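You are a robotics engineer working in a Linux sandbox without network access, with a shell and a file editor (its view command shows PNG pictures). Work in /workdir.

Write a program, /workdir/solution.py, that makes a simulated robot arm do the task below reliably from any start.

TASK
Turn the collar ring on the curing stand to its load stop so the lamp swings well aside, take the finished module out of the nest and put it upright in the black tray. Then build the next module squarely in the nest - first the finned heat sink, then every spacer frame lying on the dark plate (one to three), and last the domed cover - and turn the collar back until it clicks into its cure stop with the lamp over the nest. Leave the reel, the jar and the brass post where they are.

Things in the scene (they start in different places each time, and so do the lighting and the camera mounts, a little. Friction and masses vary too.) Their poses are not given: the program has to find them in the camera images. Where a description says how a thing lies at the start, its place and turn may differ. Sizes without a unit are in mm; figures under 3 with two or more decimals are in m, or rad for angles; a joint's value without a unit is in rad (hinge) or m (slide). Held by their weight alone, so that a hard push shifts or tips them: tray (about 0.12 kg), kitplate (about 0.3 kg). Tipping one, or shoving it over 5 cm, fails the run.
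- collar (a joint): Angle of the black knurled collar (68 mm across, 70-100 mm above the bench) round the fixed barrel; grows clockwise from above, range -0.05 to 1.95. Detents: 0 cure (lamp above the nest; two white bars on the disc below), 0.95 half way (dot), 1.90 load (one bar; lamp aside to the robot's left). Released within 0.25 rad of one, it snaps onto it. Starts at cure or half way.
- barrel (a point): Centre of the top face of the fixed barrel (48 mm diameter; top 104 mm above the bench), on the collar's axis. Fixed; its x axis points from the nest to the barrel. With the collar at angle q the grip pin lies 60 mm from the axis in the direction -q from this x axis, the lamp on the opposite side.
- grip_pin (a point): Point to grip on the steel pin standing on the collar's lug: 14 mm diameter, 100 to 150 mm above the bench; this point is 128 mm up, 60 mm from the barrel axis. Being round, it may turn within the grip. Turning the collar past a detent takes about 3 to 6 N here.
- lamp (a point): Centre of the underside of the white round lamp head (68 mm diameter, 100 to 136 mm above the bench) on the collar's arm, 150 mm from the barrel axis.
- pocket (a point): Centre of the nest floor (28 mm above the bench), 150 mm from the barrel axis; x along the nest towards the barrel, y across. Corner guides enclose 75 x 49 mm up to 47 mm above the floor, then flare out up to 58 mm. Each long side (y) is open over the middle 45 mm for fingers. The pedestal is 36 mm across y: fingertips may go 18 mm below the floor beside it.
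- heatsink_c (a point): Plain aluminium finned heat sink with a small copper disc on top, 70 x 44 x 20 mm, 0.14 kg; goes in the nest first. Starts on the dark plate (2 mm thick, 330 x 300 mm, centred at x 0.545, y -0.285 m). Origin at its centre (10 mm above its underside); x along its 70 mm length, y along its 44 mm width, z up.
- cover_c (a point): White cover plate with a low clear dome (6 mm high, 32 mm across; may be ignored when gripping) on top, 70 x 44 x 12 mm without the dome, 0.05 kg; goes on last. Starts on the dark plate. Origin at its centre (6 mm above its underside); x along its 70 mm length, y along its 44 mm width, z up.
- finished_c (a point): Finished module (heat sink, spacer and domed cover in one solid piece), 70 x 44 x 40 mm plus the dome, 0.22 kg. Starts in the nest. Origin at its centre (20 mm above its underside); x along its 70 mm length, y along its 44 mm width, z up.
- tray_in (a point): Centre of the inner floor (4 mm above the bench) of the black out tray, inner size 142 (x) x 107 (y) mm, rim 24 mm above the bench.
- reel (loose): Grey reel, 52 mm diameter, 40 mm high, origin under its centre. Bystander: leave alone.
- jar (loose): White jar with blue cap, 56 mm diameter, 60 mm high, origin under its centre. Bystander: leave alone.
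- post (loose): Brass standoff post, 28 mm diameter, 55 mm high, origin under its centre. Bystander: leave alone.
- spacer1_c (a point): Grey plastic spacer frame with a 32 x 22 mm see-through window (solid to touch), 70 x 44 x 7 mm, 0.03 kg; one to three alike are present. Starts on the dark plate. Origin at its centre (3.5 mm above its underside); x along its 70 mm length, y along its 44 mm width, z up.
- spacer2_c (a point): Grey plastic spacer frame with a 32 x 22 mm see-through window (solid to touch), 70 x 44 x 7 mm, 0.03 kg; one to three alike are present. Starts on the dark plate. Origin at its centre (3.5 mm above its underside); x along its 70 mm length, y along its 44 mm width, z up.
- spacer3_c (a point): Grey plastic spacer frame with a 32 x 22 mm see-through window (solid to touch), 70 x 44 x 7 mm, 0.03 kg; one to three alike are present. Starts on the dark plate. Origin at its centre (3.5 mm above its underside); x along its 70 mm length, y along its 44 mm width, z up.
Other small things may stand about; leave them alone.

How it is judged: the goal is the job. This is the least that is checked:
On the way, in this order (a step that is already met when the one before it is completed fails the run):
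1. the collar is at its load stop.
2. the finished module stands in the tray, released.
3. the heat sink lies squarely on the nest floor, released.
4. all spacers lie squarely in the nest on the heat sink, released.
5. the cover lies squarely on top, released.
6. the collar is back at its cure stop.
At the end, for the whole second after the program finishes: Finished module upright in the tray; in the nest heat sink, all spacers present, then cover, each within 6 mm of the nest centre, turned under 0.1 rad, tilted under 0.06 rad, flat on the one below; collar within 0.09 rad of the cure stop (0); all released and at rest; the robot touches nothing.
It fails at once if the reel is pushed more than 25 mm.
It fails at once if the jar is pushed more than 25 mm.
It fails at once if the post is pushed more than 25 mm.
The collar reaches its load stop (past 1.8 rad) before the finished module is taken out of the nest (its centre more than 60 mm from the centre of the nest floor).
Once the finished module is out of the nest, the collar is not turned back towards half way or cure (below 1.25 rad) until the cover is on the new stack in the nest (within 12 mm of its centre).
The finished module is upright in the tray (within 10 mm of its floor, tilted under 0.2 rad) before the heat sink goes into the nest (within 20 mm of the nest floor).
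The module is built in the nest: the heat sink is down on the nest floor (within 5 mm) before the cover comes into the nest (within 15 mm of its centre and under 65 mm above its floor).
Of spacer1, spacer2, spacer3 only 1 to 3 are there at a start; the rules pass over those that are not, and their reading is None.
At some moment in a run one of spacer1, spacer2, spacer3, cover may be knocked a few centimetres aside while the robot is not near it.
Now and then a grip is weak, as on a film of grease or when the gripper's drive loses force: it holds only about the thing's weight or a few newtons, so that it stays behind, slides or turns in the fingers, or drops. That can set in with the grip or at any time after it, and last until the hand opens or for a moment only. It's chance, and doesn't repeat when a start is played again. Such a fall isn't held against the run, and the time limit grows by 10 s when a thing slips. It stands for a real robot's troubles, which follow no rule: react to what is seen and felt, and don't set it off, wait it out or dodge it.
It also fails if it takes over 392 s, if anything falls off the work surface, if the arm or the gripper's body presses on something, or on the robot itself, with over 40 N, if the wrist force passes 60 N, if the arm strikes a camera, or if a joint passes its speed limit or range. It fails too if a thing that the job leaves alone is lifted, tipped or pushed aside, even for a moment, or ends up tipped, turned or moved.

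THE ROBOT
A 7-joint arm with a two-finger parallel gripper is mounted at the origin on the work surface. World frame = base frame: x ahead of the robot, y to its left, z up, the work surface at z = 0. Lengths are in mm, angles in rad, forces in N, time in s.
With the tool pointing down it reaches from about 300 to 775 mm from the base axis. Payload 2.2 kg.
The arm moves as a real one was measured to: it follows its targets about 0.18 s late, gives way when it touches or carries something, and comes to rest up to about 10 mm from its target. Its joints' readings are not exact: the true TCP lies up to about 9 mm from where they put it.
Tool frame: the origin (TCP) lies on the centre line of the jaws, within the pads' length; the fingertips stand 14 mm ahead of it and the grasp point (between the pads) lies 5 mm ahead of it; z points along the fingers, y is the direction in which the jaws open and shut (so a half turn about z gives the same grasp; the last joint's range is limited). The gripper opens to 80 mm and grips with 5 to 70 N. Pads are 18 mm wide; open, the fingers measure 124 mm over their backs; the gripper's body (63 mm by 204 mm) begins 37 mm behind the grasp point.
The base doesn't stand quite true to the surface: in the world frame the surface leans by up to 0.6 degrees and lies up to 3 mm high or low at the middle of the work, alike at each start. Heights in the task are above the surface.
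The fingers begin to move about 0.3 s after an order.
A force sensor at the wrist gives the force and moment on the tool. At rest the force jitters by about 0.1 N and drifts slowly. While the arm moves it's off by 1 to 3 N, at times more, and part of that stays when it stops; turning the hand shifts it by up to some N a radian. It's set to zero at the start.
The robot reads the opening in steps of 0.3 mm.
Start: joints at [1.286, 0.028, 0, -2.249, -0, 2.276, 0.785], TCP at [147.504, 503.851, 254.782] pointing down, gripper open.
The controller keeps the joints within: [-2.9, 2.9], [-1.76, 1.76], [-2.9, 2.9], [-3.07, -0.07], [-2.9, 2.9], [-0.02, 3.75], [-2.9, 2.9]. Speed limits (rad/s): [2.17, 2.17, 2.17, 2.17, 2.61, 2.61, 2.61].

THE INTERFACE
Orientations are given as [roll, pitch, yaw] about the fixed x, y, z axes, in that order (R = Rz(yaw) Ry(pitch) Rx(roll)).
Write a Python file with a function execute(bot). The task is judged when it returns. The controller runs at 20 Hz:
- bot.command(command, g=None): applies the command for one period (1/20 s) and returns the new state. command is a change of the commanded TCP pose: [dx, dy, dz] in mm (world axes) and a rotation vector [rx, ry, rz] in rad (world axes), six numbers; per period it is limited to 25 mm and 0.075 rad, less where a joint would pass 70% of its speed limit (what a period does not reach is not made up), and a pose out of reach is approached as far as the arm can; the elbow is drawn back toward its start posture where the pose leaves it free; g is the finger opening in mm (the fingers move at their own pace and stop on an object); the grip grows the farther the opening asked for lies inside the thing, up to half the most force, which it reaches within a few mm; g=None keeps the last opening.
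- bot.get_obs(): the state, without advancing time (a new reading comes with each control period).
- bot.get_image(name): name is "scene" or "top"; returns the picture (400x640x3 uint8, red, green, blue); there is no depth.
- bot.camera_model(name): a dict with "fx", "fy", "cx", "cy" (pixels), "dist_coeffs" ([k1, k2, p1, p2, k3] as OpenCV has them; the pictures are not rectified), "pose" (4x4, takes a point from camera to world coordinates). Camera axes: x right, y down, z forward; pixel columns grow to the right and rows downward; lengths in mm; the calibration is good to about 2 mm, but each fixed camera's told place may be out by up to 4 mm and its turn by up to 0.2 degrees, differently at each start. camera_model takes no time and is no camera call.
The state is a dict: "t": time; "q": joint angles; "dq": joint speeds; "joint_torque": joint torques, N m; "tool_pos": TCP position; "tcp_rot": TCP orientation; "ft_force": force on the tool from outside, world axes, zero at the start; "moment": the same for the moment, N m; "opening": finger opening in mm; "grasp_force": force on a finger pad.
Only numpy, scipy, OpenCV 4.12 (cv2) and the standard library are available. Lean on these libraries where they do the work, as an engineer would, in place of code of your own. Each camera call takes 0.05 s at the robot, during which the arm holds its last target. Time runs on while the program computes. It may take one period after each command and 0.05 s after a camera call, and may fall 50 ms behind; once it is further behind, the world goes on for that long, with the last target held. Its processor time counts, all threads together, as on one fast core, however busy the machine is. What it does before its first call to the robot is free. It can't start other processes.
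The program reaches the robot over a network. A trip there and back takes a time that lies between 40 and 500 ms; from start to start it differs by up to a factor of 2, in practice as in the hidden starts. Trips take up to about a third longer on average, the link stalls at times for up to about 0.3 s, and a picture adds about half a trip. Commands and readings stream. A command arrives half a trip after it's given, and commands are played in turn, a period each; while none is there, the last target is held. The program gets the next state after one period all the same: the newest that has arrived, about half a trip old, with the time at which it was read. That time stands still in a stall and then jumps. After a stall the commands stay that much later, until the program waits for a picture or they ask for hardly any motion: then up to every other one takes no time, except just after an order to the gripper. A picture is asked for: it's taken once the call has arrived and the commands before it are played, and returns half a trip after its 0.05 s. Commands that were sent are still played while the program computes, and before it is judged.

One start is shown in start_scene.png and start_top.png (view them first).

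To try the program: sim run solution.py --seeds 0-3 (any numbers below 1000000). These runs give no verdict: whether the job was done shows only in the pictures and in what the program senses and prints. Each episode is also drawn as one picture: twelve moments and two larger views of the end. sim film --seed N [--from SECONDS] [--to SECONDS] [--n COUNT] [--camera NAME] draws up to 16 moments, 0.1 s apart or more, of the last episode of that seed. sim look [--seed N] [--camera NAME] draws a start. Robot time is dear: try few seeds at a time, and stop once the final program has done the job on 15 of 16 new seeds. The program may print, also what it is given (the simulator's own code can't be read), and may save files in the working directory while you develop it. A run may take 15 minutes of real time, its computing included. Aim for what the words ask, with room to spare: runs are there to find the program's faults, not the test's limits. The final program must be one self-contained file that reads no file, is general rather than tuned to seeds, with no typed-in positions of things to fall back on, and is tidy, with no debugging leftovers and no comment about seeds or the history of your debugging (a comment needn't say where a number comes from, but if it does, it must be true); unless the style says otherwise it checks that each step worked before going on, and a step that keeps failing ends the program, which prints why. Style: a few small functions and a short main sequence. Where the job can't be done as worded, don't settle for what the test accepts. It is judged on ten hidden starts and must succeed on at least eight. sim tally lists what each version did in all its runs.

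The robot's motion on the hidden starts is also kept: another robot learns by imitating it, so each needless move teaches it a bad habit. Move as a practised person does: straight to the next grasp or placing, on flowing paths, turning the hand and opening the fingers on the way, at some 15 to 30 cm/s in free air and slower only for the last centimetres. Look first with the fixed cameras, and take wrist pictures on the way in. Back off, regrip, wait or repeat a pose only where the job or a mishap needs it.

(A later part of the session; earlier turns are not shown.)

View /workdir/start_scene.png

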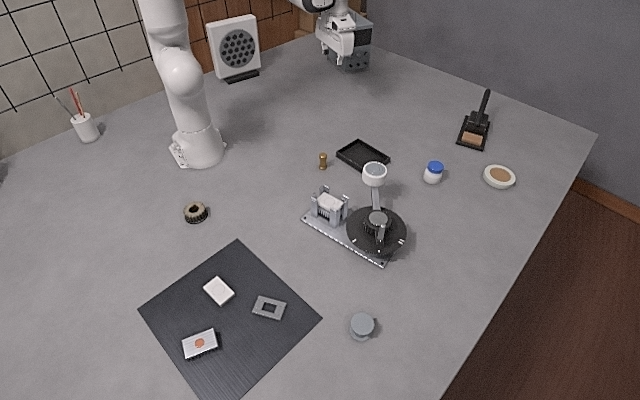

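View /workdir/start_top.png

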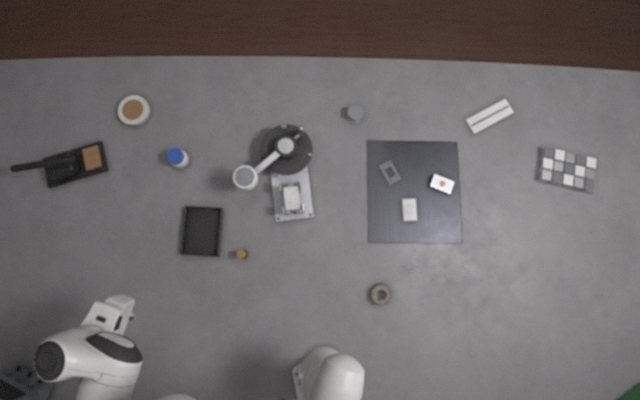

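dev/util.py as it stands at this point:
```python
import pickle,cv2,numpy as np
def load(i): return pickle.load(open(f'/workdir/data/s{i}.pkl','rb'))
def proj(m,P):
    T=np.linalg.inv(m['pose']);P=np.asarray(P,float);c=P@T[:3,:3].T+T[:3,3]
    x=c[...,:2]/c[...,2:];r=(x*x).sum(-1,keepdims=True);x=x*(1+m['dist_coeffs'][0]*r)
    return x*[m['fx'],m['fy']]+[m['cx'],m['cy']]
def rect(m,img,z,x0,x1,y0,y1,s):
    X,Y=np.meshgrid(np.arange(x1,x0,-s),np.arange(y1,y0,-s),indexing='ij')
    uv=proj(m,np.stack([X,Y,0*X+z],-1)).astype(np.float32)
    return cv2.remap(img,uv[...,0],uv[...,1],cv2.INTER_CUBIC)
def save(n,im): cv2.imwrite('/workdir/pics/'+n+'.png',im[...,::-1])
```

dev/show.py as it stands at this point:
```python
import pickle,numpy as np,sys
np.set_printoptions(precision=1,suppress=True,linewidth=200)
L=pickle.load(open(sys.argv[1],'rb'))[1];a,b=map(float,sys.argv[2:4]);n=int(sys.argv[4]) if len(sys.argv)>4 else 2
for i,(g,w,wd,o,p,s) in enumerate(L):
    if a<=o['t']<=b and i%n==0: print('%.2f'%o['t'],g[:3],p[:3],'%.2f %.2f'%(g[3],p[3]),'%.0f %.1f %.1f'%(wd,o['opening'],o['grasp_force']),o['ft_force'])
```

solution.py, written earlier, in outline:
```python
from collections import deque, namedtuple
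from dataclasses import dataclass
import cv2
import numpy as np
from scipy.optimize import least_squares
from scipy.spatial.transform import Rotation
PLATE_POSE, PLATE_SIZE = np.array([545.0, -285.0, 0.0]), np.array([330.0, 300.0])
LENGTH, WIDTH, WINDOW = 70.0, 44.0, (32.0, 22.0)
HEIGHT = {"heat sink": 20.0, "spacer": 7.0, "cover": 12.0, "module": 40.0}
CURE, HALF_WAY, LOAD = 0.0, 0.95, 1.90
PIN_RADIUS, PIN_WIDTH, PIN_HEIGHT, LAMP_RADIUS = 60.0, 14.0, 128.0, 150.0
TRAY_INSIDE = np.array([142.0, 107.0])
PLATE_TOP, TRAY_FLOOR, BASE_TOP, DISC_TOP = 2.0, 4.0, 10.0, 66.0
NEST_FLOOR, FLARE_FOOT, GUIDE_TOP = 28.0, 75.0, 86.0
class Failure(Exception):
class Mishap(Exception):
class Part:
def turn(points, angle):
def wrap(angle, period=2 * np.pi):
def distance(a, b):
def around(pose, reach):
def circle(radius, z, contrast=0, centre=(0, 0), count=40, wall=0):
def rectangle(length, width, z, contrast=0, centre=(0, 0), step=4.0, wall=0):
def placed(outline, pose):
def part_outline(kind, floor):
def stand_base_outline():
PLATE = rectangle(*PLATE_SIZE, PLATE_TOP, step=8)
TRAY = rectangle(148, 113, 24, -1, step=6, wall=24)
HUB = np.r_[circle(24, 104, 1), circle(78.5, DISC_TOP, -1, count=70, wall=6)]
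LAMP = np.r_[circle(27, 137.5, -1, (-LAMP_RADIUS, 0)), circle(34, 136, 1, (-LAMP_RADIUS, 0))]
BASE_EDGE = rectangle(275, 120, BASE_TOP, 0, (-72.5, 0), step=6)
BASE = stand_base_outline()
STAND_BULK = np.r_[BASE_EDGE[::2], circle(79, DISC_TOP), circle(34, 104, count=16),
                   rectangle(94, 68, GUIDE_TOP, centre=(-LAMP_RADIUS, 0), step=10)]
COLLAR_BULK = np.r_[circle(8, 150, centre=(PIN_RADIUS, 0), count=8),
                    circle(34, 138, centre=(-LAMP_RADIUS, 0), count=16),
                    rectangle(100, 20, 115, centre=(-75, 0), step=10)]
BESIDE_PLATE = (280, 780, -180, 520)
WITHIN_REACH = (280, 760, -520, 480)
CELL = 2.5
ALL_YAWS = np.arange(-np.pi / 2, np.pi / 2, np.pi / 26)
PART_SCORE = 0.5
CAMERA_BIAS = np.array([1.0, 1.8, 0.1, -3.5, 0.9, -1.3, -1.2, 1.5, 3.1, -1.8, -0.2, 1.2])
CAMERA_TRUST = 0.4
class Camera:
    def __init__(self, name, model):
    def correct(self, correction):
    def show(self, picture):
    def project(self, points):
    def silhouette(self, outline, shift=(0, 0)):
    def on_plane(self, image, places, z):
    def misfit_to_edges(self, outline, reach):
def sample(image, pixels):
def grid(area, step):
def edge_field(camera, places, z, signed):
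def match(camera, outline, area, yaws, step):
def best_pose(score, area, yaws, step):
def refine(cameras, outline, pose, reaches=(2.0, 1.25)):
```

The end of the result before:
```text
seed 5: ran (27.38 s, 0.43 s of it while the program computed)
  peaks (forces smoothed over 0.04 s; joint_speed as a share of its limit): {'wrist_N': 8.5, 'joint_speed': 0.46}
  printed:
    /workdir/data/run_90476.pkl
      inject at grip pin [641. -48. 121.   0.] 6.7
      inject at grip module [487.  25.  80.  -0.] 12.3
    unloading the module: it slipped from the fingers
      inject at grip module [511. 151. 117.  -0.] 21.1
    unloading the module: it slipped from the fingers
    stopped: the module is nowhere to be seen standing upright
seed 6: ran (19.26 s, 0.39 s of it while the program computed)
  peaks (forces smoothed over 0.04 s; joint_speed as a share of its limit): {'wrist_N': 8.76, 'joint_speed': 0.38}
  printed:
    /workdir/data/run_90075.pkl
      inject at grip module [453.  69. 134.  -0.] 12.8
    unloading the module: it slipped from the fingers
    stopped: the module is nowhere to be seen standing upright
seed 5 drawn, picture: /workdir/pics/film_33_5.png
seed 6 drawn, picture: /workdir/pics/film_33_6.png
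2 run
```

```bash
cd /workdir/dev; cat > last.py <<'E'
import pickle,sys,cv2,numpy as np
from util import save
r=[]
for f in sys.argv[1:]:
    (m,sh),L=pickle.load(open(f'../data/run_{f}.pkl','rb'))
    r.append(np.hstack([cv2.resize(sh[-2][2][100:330,200:470],None,fx=3,fy=3,interpolation=cv2.INTER_CUBIC),cv2.resize(sh[-1][2][70:300,150:420],None,fx=3,fy=3,interpolation=cv2.INTER_CUBIC)]))
save('z',np.vstack(r))
E
python3 last.py 90476 90075
```

View /workdir/pics/z.png

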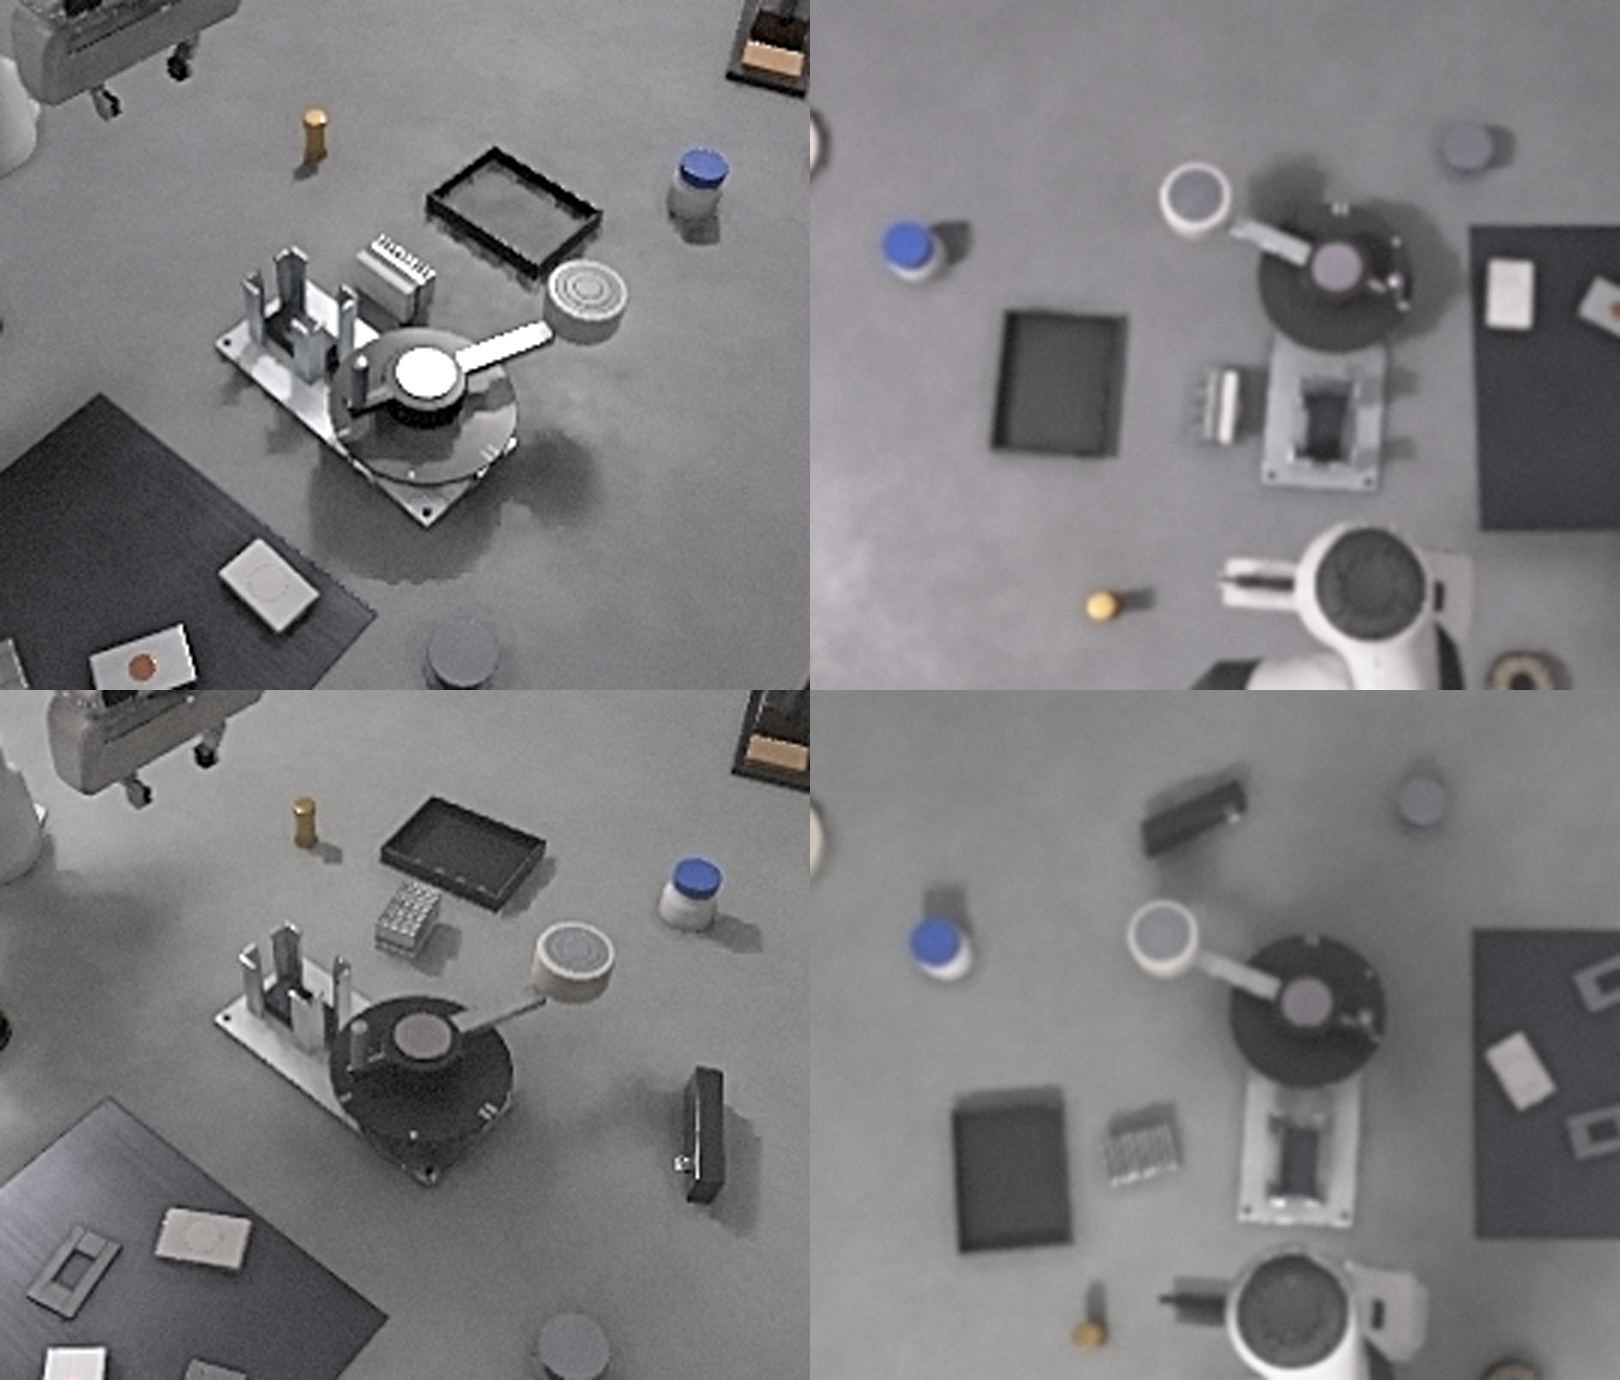

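```bash
cd /workdir; (cat solution.py dev/wrap.py; echo "PLAN={90476:{'module':[42],'heat sink':[4,20],'spacer':[16,44],'cover':[22]},90075:{'heat sink':[42],'spacer':[28,None,33],'cover':[45]}}") > dev/try.py; sim run dev/try.py --seeds 5-6
cat > dev/weak.py <<'E'
import pickle,glob,numpy as np
for f in sorted(glob.glob('/workdir/data/run_*')):
    L=pickle.load(open(f,'rb'))[1];w=np.array([l[2] for l in L]);op=np.array([l[3]['opening'] for l in L]);gf=np.array([l[3]['grasp_force'] for l in L])
    m=(abs(op-w-8)<1.5)&(gf<20)&(np.roll(w,15)==w)&(abs(np.roll(op,3)-op)<1);print(f[-9:],[round(L[i][3]['t'],1) for i in np.nonzero(m)[0]][:12])
E
python3 dev/weak.py
```

```text
seed 5: ran (38.16 s, 0.33 s of it while the program computed)
  peaks (forces smoothed over 0.04 s; joint_speed as a share of its limit): {'wrist_N': 10.21, 'joint_speed': 0.51}
  printed:
    /workdir/data/run_90476.pkl
      inject at grip module [539. 305.  55.  -0.] 13.9
      seat 14.7 module [0. 0. 0. 0.] 20.1 [-4.5 -0.4 14. ]
    unloading the module: it touched down 20 mm early
      inject at grip heat sink [ 609. -289.   28.    1.] 23.2
    stacking the heat sink: it slipped from the fingers
    the heat sink lies 11 mm from where it was
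      inject at grip heat sink [ 537. -101.  108.    0.] 32.5
    stacking the heat sink: it slipped from the fingers
    the heat sink lies 224 mm from where it was
    stopped: no room for the hand at the heat sink
seed 6: ran (50.87 s, 0.49 s of it while the program computed)
  peaks (forces smoothed over 0.04 s; joint_speed as a share of its limit): {'wrist_N': 8.8, 'joint_speed': 0.39}
  printed:
    /workdir/data/run_90075.pkl
      seat 15.5 module [ 1.37 -0.61  3.32  0.  ] 1.8 [-1.  -0.8  3.2]
      inject at grip heat sink [454.  46. 114.  -0.] 23.8
    stacking the heat sink: it slipped from the fingers
    the spacer lies 63 mm from where it was
      inject at grip spacer [517. -34. 179.  -0.] 40.0
    stacking the spacer: it slipped from the fingers
    stopped: the spacer is neither in the nest nor to be seen lying flat
seed 5 drawn, picture: /workdir/pics/film_35_5.png
seed 6 drawn, picture: /workdir/pics/film_35_6.png
2 run
89213.pkl []
89438.pkl []
90075.pkl [24.6, 40.7]
90161.pkl []
90281.pkl []
90476.pkl [23.7, 33.0]
90554.pkl []
91780.pkl []
91862.pkl [32.5, 32.6, 32.6, 32.6, 32.7, 32.8, 32.8, 32.9, 32.9, 33.0, 33.0, 33.1]
91863.pkl [46.1, 46.2, 46.3, 46.3, 46.3, 46.4, 46.5, 46.5, 46.5, 46.6, 46.7, 46.7]
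92530.pkl []
```

```bash
cd /workdir/dev; python3 last.py 90476 90075; python3 show.py ../data/run_91862.pkl 32 37.5 3; python3 show.py ../data/run_91863.pkl 45.8 50 4
```

View /workdir/pics/z.png

```text
32.09 [ 539.  -380.4    4. ] [ 538.3 -379.     4.1] 1.54 1.55 36 61.9 0.0 [-0.1  0.3  0.2]
32.23 [ 539.  -380.4    4. ] [ 538.3 -379.1    4.1] 1.54 1.55 36 51.8 0.0 [-0.1  0.2  0.2]
32.39 [ 539.  -380.4    4. ] [ 538.3 -379.1    4.1] 1.54 1.55 36 43.5 35.0 [0.  0.5 0.2]
32.53 [ 539.  -380.4   22. ] [ 538.2 -379.1    4.1] 1.54 1.55 36 43.8 19.3 [-0.   0.   0.1]
32.65 [ 534.  -362.    32.5] [ 538.3 -379.1    4.1] 1.49 1.55 36 43.8 17.8 [-0.1  0.2 -0.1]
32.83 [ 525.7 -331.5   39.2] [ 538.9 -379.5    5.4] 1.41 1.55 36 43.8 17.8 [-0.3  0.3 -2.3]
32.99 [ 515.8 -294.8   45.8] [ 539.9 -377.6   15.2] 1.32 1.55 36 43.8 17.8 [ 1.8 -1.3 -1.2]
33.12 [ 505.8 -258.1   52.4] [ 533.9 -364.4   25.6] 1.23 1.52 36 43.8 17.8 [ 0.3 -2.  -0.5]
33.25 [ 495.9 -221.4   59. ] [ 527.  -342.7   34.4] 1.14 1.46 36 43.8 17.8 [ 0.4 -1.8 -0.8]
33.44 [ 485.9 -184.7   65.6] [ 517.6 -298.4   46.1] 1.04 1.35 36 43.8 17.8 [-1.4  1.8 -1.7]
33.56 [ 476.  -148.    72.1] [ 510.5 -269.8   51.5] 0.95 1.28 36 43.8 17.8 [-0.4  1.  -0.1]
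33.73 [ 466.  -111.3   78.7] [ 498.7 -227.3   58.7] 0.86 1.17 36 43.8 17.8 [ 0.1 -0.4 -0.4]
33.89 [456.1 -74.6  85.3] [ 488.  -189.1   65.3] 0.76 1.08 36 43.8 17.8 [-0.8 -2.9 -0.4]
34.02 [446.1 -37.9  91.9] [ 479.1 -156.7   71. ] 0.67 0.99 36 43.8 17.8 [3.3 0.2 1.6]
34.19 [436.2  -1.2  98.5] [ 468.1 -115.8   78.2] 0.58 0.89 36 43.8 17.8 [ 0.8  0.  -1.2]
34.33 [426.2  35.5 105.1] [459.1 -83.8  84. ] 0.49 0.80 36 43.8 17.8 [-0.2  0.9 -2. ]
34.49 [416.3  72.2 111.7] [448.  -43.4  91.2] 0.39 0.69 36 43.8 17.8 [ 2.1 -1.   2. ]
34.64 [406.3 108.9 116.1] [439.4 -12.3  97.1] 0.30 0.61 36 43.8 17.8 [-0.8  0.6  1.2]
34.78 [396.4 145.6 116.1] [431.7  13.9 101.6] 0.21 0.53 36 43.8 17.8 [-0.7 -1.8  0.1]
34.94 [389.7 170.1 113.6] [422.   51.3 107.5] 0.15 0.44 36 43.8 17.8 [-0.7 -0.1 -0.8]
35.08 [389.7 170.1 106.3] [413.2  85.2 112.4] 0.15 0.36 36 43.8 17.8 [-0.7  1.7 -0.3]
35.24 [389.7 170.1  99. ] [401.9 125.8 114.5] 0.15 0.26 36 43.8 17.8 [ 1.   1.3 -2. ]
35.39 [389.7 170.1  91.6] [392.4 151.9 113.8] 0.15 0.19 36 43.8 17.8 [-0.6  1.8 -0.6]
35.52 [389.7 170.1  84.3] [389.1 161.3 110.1] 0.15 0.17 36 43.8 17.8 [-0.1  1.4  0.6]
35.61 [389.7 170.1  76.9] [389.1 164.1 106.3] 0.15 0.17 36 43.8 17.8 [-0.3  0.1  0.9]
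35.84 [389.7 170.1  69.6] [388.7 169.3  93.7] 0.15 0.17 36 43.8 17.8 [-0.6  0.4  0.3]
35.98 [389.7 170.1  62.3] [388.8 169.6  86.6] 0.15 0.17 36 43.8 17.8 [-0.7 -0.2 -0.5]
36.12 [389.7 170.1  54.9] [389.  169.1  79.7] 0.15 0.17 36 43.8 17.8 [-0.1  0.1 -0.8]
36.27 [389.7 170.1  47.6] [389.1 168.9  72.9] 0.15 0.16 36 43.8 17.8 [-0.   0.4  0.1]
36.42 [389.7 170.1  47.6] [389.  169.   65.2] 0.15 0.16 36 43.8 17.8 [-0.3  0.6  0.8]
36.58 [389.7 170.1  47.6] [388.9 169.2  57.5] 0.15 0.16 36 43.8 17.8 [-0.7  0.6  0.7]
36.74 [389.7 170.1  47.6] [389.  169.3  50.4] 0.15 0.16 36 43.8 17.8 [-0.2  0.6  0.7]
37.45 [389.7 170.1  53.6] [389.2 169.3  46.6] 0.15 0.17 62 59.0 0.0 [0.3 0.4 0.2]
45.96 [ 555.5 -244.8    4. ] [ 555.  -244.3    3. ] 0.06 0.06 36 43.5 35.1 [-0.2  0.   0.4]
46.14 [ 555.5 -244.8   22.9] [ 555.2 -244.4    3. ] 0.06 0.06 36 43.8 15.9 [-0.2 -0.3  0.5]
46.33 [ 555.5 -244.8   48. ] [ 555.3 -244.5    3. ] 0.06 0.06 36 43.8 12.2 [-0.6 -0.1  0.4]
46.54 [ 548.5 -232.    96. ] [ 555.6 -244.6    3.1] 0.05 0.06 36 43.8 12.2 [-0.1  0.1 -0.8]
46.74 [ 538.1 -213.4  137.2] [ 557.8 -245.8   13.2] 0.03 0.07 36 43.8 12.2 [-1.3 -1.3 -1.6]
46.95 [ 517.9 -177.   158.1] [ 555.3 -245.3   43.7] -0.01 0.07 36 43.8 12.2 [ 1.  -1.5 -0.9]
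47.14 [ 497.7 -140.7  179. ] [ 549.5 -238.6   84.4] -0.05 0.07 36 43.8 12.2 [ 0.1  1.1 -3.5]
47.36 [ 478.9 -106.9  167.4] [ 536.6 -218.5  128.3] -0.08 0.06 36 43.8 12.2 [-0.8 -2.  -2.1]
47.55 [457.9 -69.  144.1] [ 520.5 -186.6  153. ] -0.12 0.03 36 43.8 12.2 [-1.  -0.1  0.6]
47.75 [436.9 -31.1 120.9] [ 501.9 -151.1  172.5] -0.16 -0.01 36 43.8 12.2 [-1.7 -1.8  0.4]
47.95 [431.6 -21.7 107.7] [ 480.3 -115.4  169.7] -0.17 -0.05 36 43.8 12.2 [-1.4  0.1  0.2]
48.14 [431.6 -21.7  97.8] [462.1 -80.3 150.2] -0.17 -0.09 36 43.8 12.2 [ 1.1 -2.5  0.1]
48.35 [431.6 -21.7  88. ] [442.6 -44.1 126.9] -0.17 -0.13 36 43.8 12.2 [0.3 0.8 0.5]
48.56 [431.6 -21.7  78.1] [433.8 -27.6 112.7] -0.17 -0.15 36 43.8 12.2 [ 0.2  0.4 -0.5]
48.75 [431.6 -21.7  68.3] [432.4 -22.4  99.8] -0.17 -0.15 36 43.8 12.2 [ 0.4  0.7 -1. ]
48.95 [431.6 -21.7  58.5] [431.5 -21.3  88.1] -0.17 -0.15 36 43.8 12.2 [-0.4  0.6 -0.7]
49.16 [431.6 -21.7  53.5] [430.8 -21.9  78. ] -0.17 -0.15 36 43.8 12.2 [-0.4  0.6  0. ]
49.36 [431.6 -21.7  53.5] [430.  -21.6  68.5] -0.17 -0.15 36 43.8 12.2 [ 0.2 -0.1 -0.5]
49.55 [431.6 -21.7  53.5] [429.7 -21.3  59.5] -0.17 -0.15 36 43.8 12.2 [ 0.9 -0.1  0.1]
```

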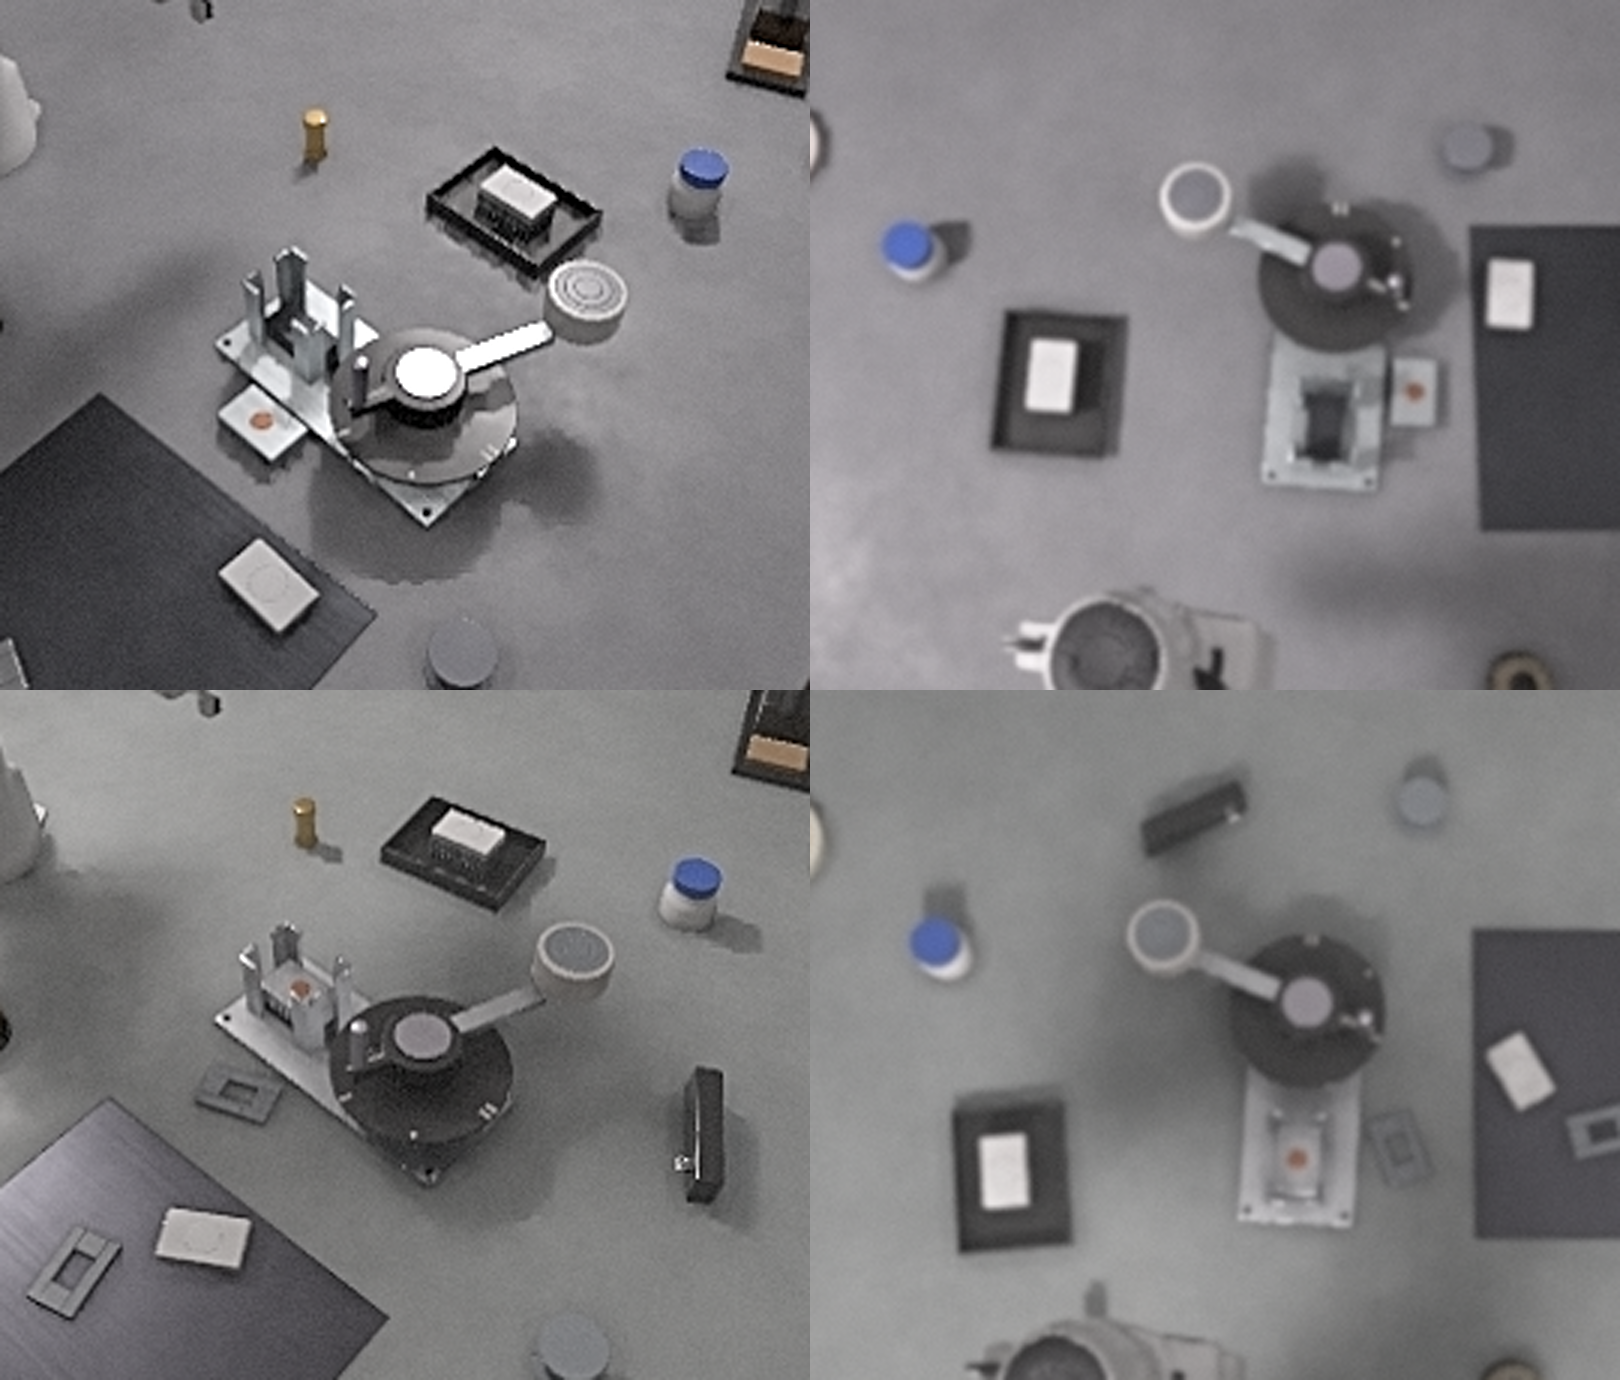

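```bash
cd /workdir/dev; cat > t8.py <<'E'
import sys;sys.path.insert(0,'..')
from solution import *
import pickle,time
np.set_printoptions(precision=2,suppress=True,linewidth=200)
for f in sys.argv[1:]:
    (m,sh),L=pickle.load(open(f'../data/run_{f}.pkl','rb'));C=[Camera(n,m[n]) for n in('scene','top')]
    for c,s in zip(C,sh):c.show(s[2])
    st,q=find_stand(C);nest=st+np.r_[turn([-150,0],st[2]),0];print(f,nest)
    for c,s in zip(C,sh[-2:]):c.show(s[2])
    for kind in('heat sink','spacer','cover','module'):
      for fl in (0,10):
        t=time.time();v=part_scores(C,kind,fl,WITHIN_REACH,ALL_YAWS);sc=(v.mean(0)+v.max(0))/2;pl=grid(WITHIN_REACH,CELL);o=[]
        for k in range(5):
            p=best_pose(sc,WITHIN_REACH,ALL_YAWS,CELL);o.append(f'{p[:2].round()} {sc.max():.2f}{v.reshape(2,-1)[:,sc.argmax()]}');sc[:,distance(pl,p)<40]=0
        print(' ',kind,fl,*o,'%.1f'%(time.time()-t))
E
python3 t8.py 90075 90476
```

```text
90075 [454.16  46.03  -0.05]
  heat sink 0 [ 555. -185.] 0.45[0.47 0.38] [458.  48.] 0.35[-0.21  0.53] [425. 370.] 0.25[ 0.44 -0.32] [290. 235.] 0.12[0.02 0.15] [ 492. -268.] 0.05[-0.62  0.28] 0.3
  heat sink 10 [458.  48.] 0.44[0.24 0.51] [440. 348.] 0.26[-0.21  0.42] [ 560. -188.] 0.25[ 0.46 -0.41] [290. 232.] 0.12[-0.01  0.17] [ 488. -265.] 0.06[-0.55  0.27] 0.3
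  spacer 0 [ 490. -268.] 0.66[0.68 0.6 ] [470. -55.] 0.44[0.5  0.27] [ 572. -180.] 0.25[0.25 0.25] [430.  30.] 0.25[0.28 0.15] [368. 378.] 0.23[ 0.33 -0.05] 0.4
  spacer 10 [ 495. -270.] 0.56[0.6  0.45] [475. -62.] 0.41[0.48 0.21] [368. 368.] 0.27[0.35 0.06] [435. 385.] 0.27[0.3  0.17] [ 550. -175.] 0.26[0.28 0.21] 0.3
  cover 0 [ 552. -182.] 0.86[0.87 0.81] [440. 352.] 0.62[0.16 0.77] [428.   8.] 0.51[0.63 0.17] [ 495. -268.] 0.49[0.18 0.59] [ 425. -318.] 0.44[0.56 0.1 ] 0.3
  cover 10 [ 558. -185.] 0.82[0.87 0.65] [425. 368.] 0.64[0.83 0.1 ] [ 495. -268.] 0.44[-0.02  0.6 ] [ 430. -320.] 0.44[0.57 0.06] [435.   2.] 0.37[ 0.61 -0.34] 0.3
  module 0 [438. 348.] 0.81[0.83 0.76] [ 548. -180.] 0.60[-0.07  0.82] [ 488. -262.] 0.58[-0.04  0.79] [448.  -8.] 0.47[0.57 0.17] [ 445. -370.] 0.40[0.52 0.04] 0.2
  module 10 [442. 340.] 0.81[0.81 0.8 ] [ 548. -175.] 0.61[-0.    0.82] [ 488. -260.] 0.60[0.02 0.79] [455. -12.] 0.43[0.51 0.17] [ 435. -262.] 0.39[0.51 0.02] 0.2
90476 [487.08  24.72  -0.09]
  heat sink 0 [525. -70.] 0.88[0.9  0.82] [ 632. -178.] 0.43[0.45 0.37] [ 522. -378.] 0.29[ 0.42 -0.09] [528. 328.] 0.25[ 0.42 -0.25] [280. 265.] 0.24[0.06 0.3 ] 0.2
  heat sink 10 [530. -75.] 0.74[0.91 0.25] [ 638. -180.] 0.27[ 0.43 -0.22] [545. 305.] 0.22[-0.3  0.4] [ 530. -378.] 0.21[ 0.39 -0.36] [280. 262.] 0.20[-0.07  0.3 ] 0.2
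  spacer 0 [ 518. -378.] 0.86[0.91 0.74] [485. -20.] 0.31[0.26 0.32] [522. -65.] 0.30[0.34 0.18] [595. 325.] 0.29[0.34 0.16] [658. 268.] 0.29[ 0.39 -0.02] 0.3
  spacer 10 [ 522. -378.] 0.78[0.92 0.36] [478.  28.] 0.35[0.39 0.21] [595. 312.] 0.31[0.35 0.19] [535. 285.] 0.29[ 0.41 -0.09] [500. -22.] 0.29[0.22 0.31] 0.3
  cover 0 [ 630. -175.] 0.88[0.89 0.84] [525. 335.] 0.69[0.87 0.16] [460. -12.] 0.60[0.62 0.52] [ 518. -378.] 0.53[0.55 0.48] [555. -70.] 0.47[0.51 0.34] 0.3
  cover 10 [ 632. -178.] 0.84[0.86 0.8 ] [530. 325.] 0.69[0.88 0.11] [ 512. -372.] 0.48[0.26 0.55] [560. -75.] 0.46[0.51 0.32] [ 572. -120.] 0.45[0.52 0.22] 0.4
  module 0 [540. 308.] 0.86[0.89 0.79] [ 515. -368.] 0.63[0.02 0.84] [ 640. -185.] 0.58[ 0.87 -0.29] [478. -28.] 0.44[0.55 0.09] [582. 302.] 0.41[0.52 0.08] 0.2
  module 10 [542. 300.] 0.86[0.87 0.84] [ 512. -365.] 0.66[0.13 0.84] [ 620. -168.] 0.64[0.09 0.83] [485. -32.] 0.45[0.58 0.08] [ 695. -192.] 0.43[0.53 0.12] 0.2
```

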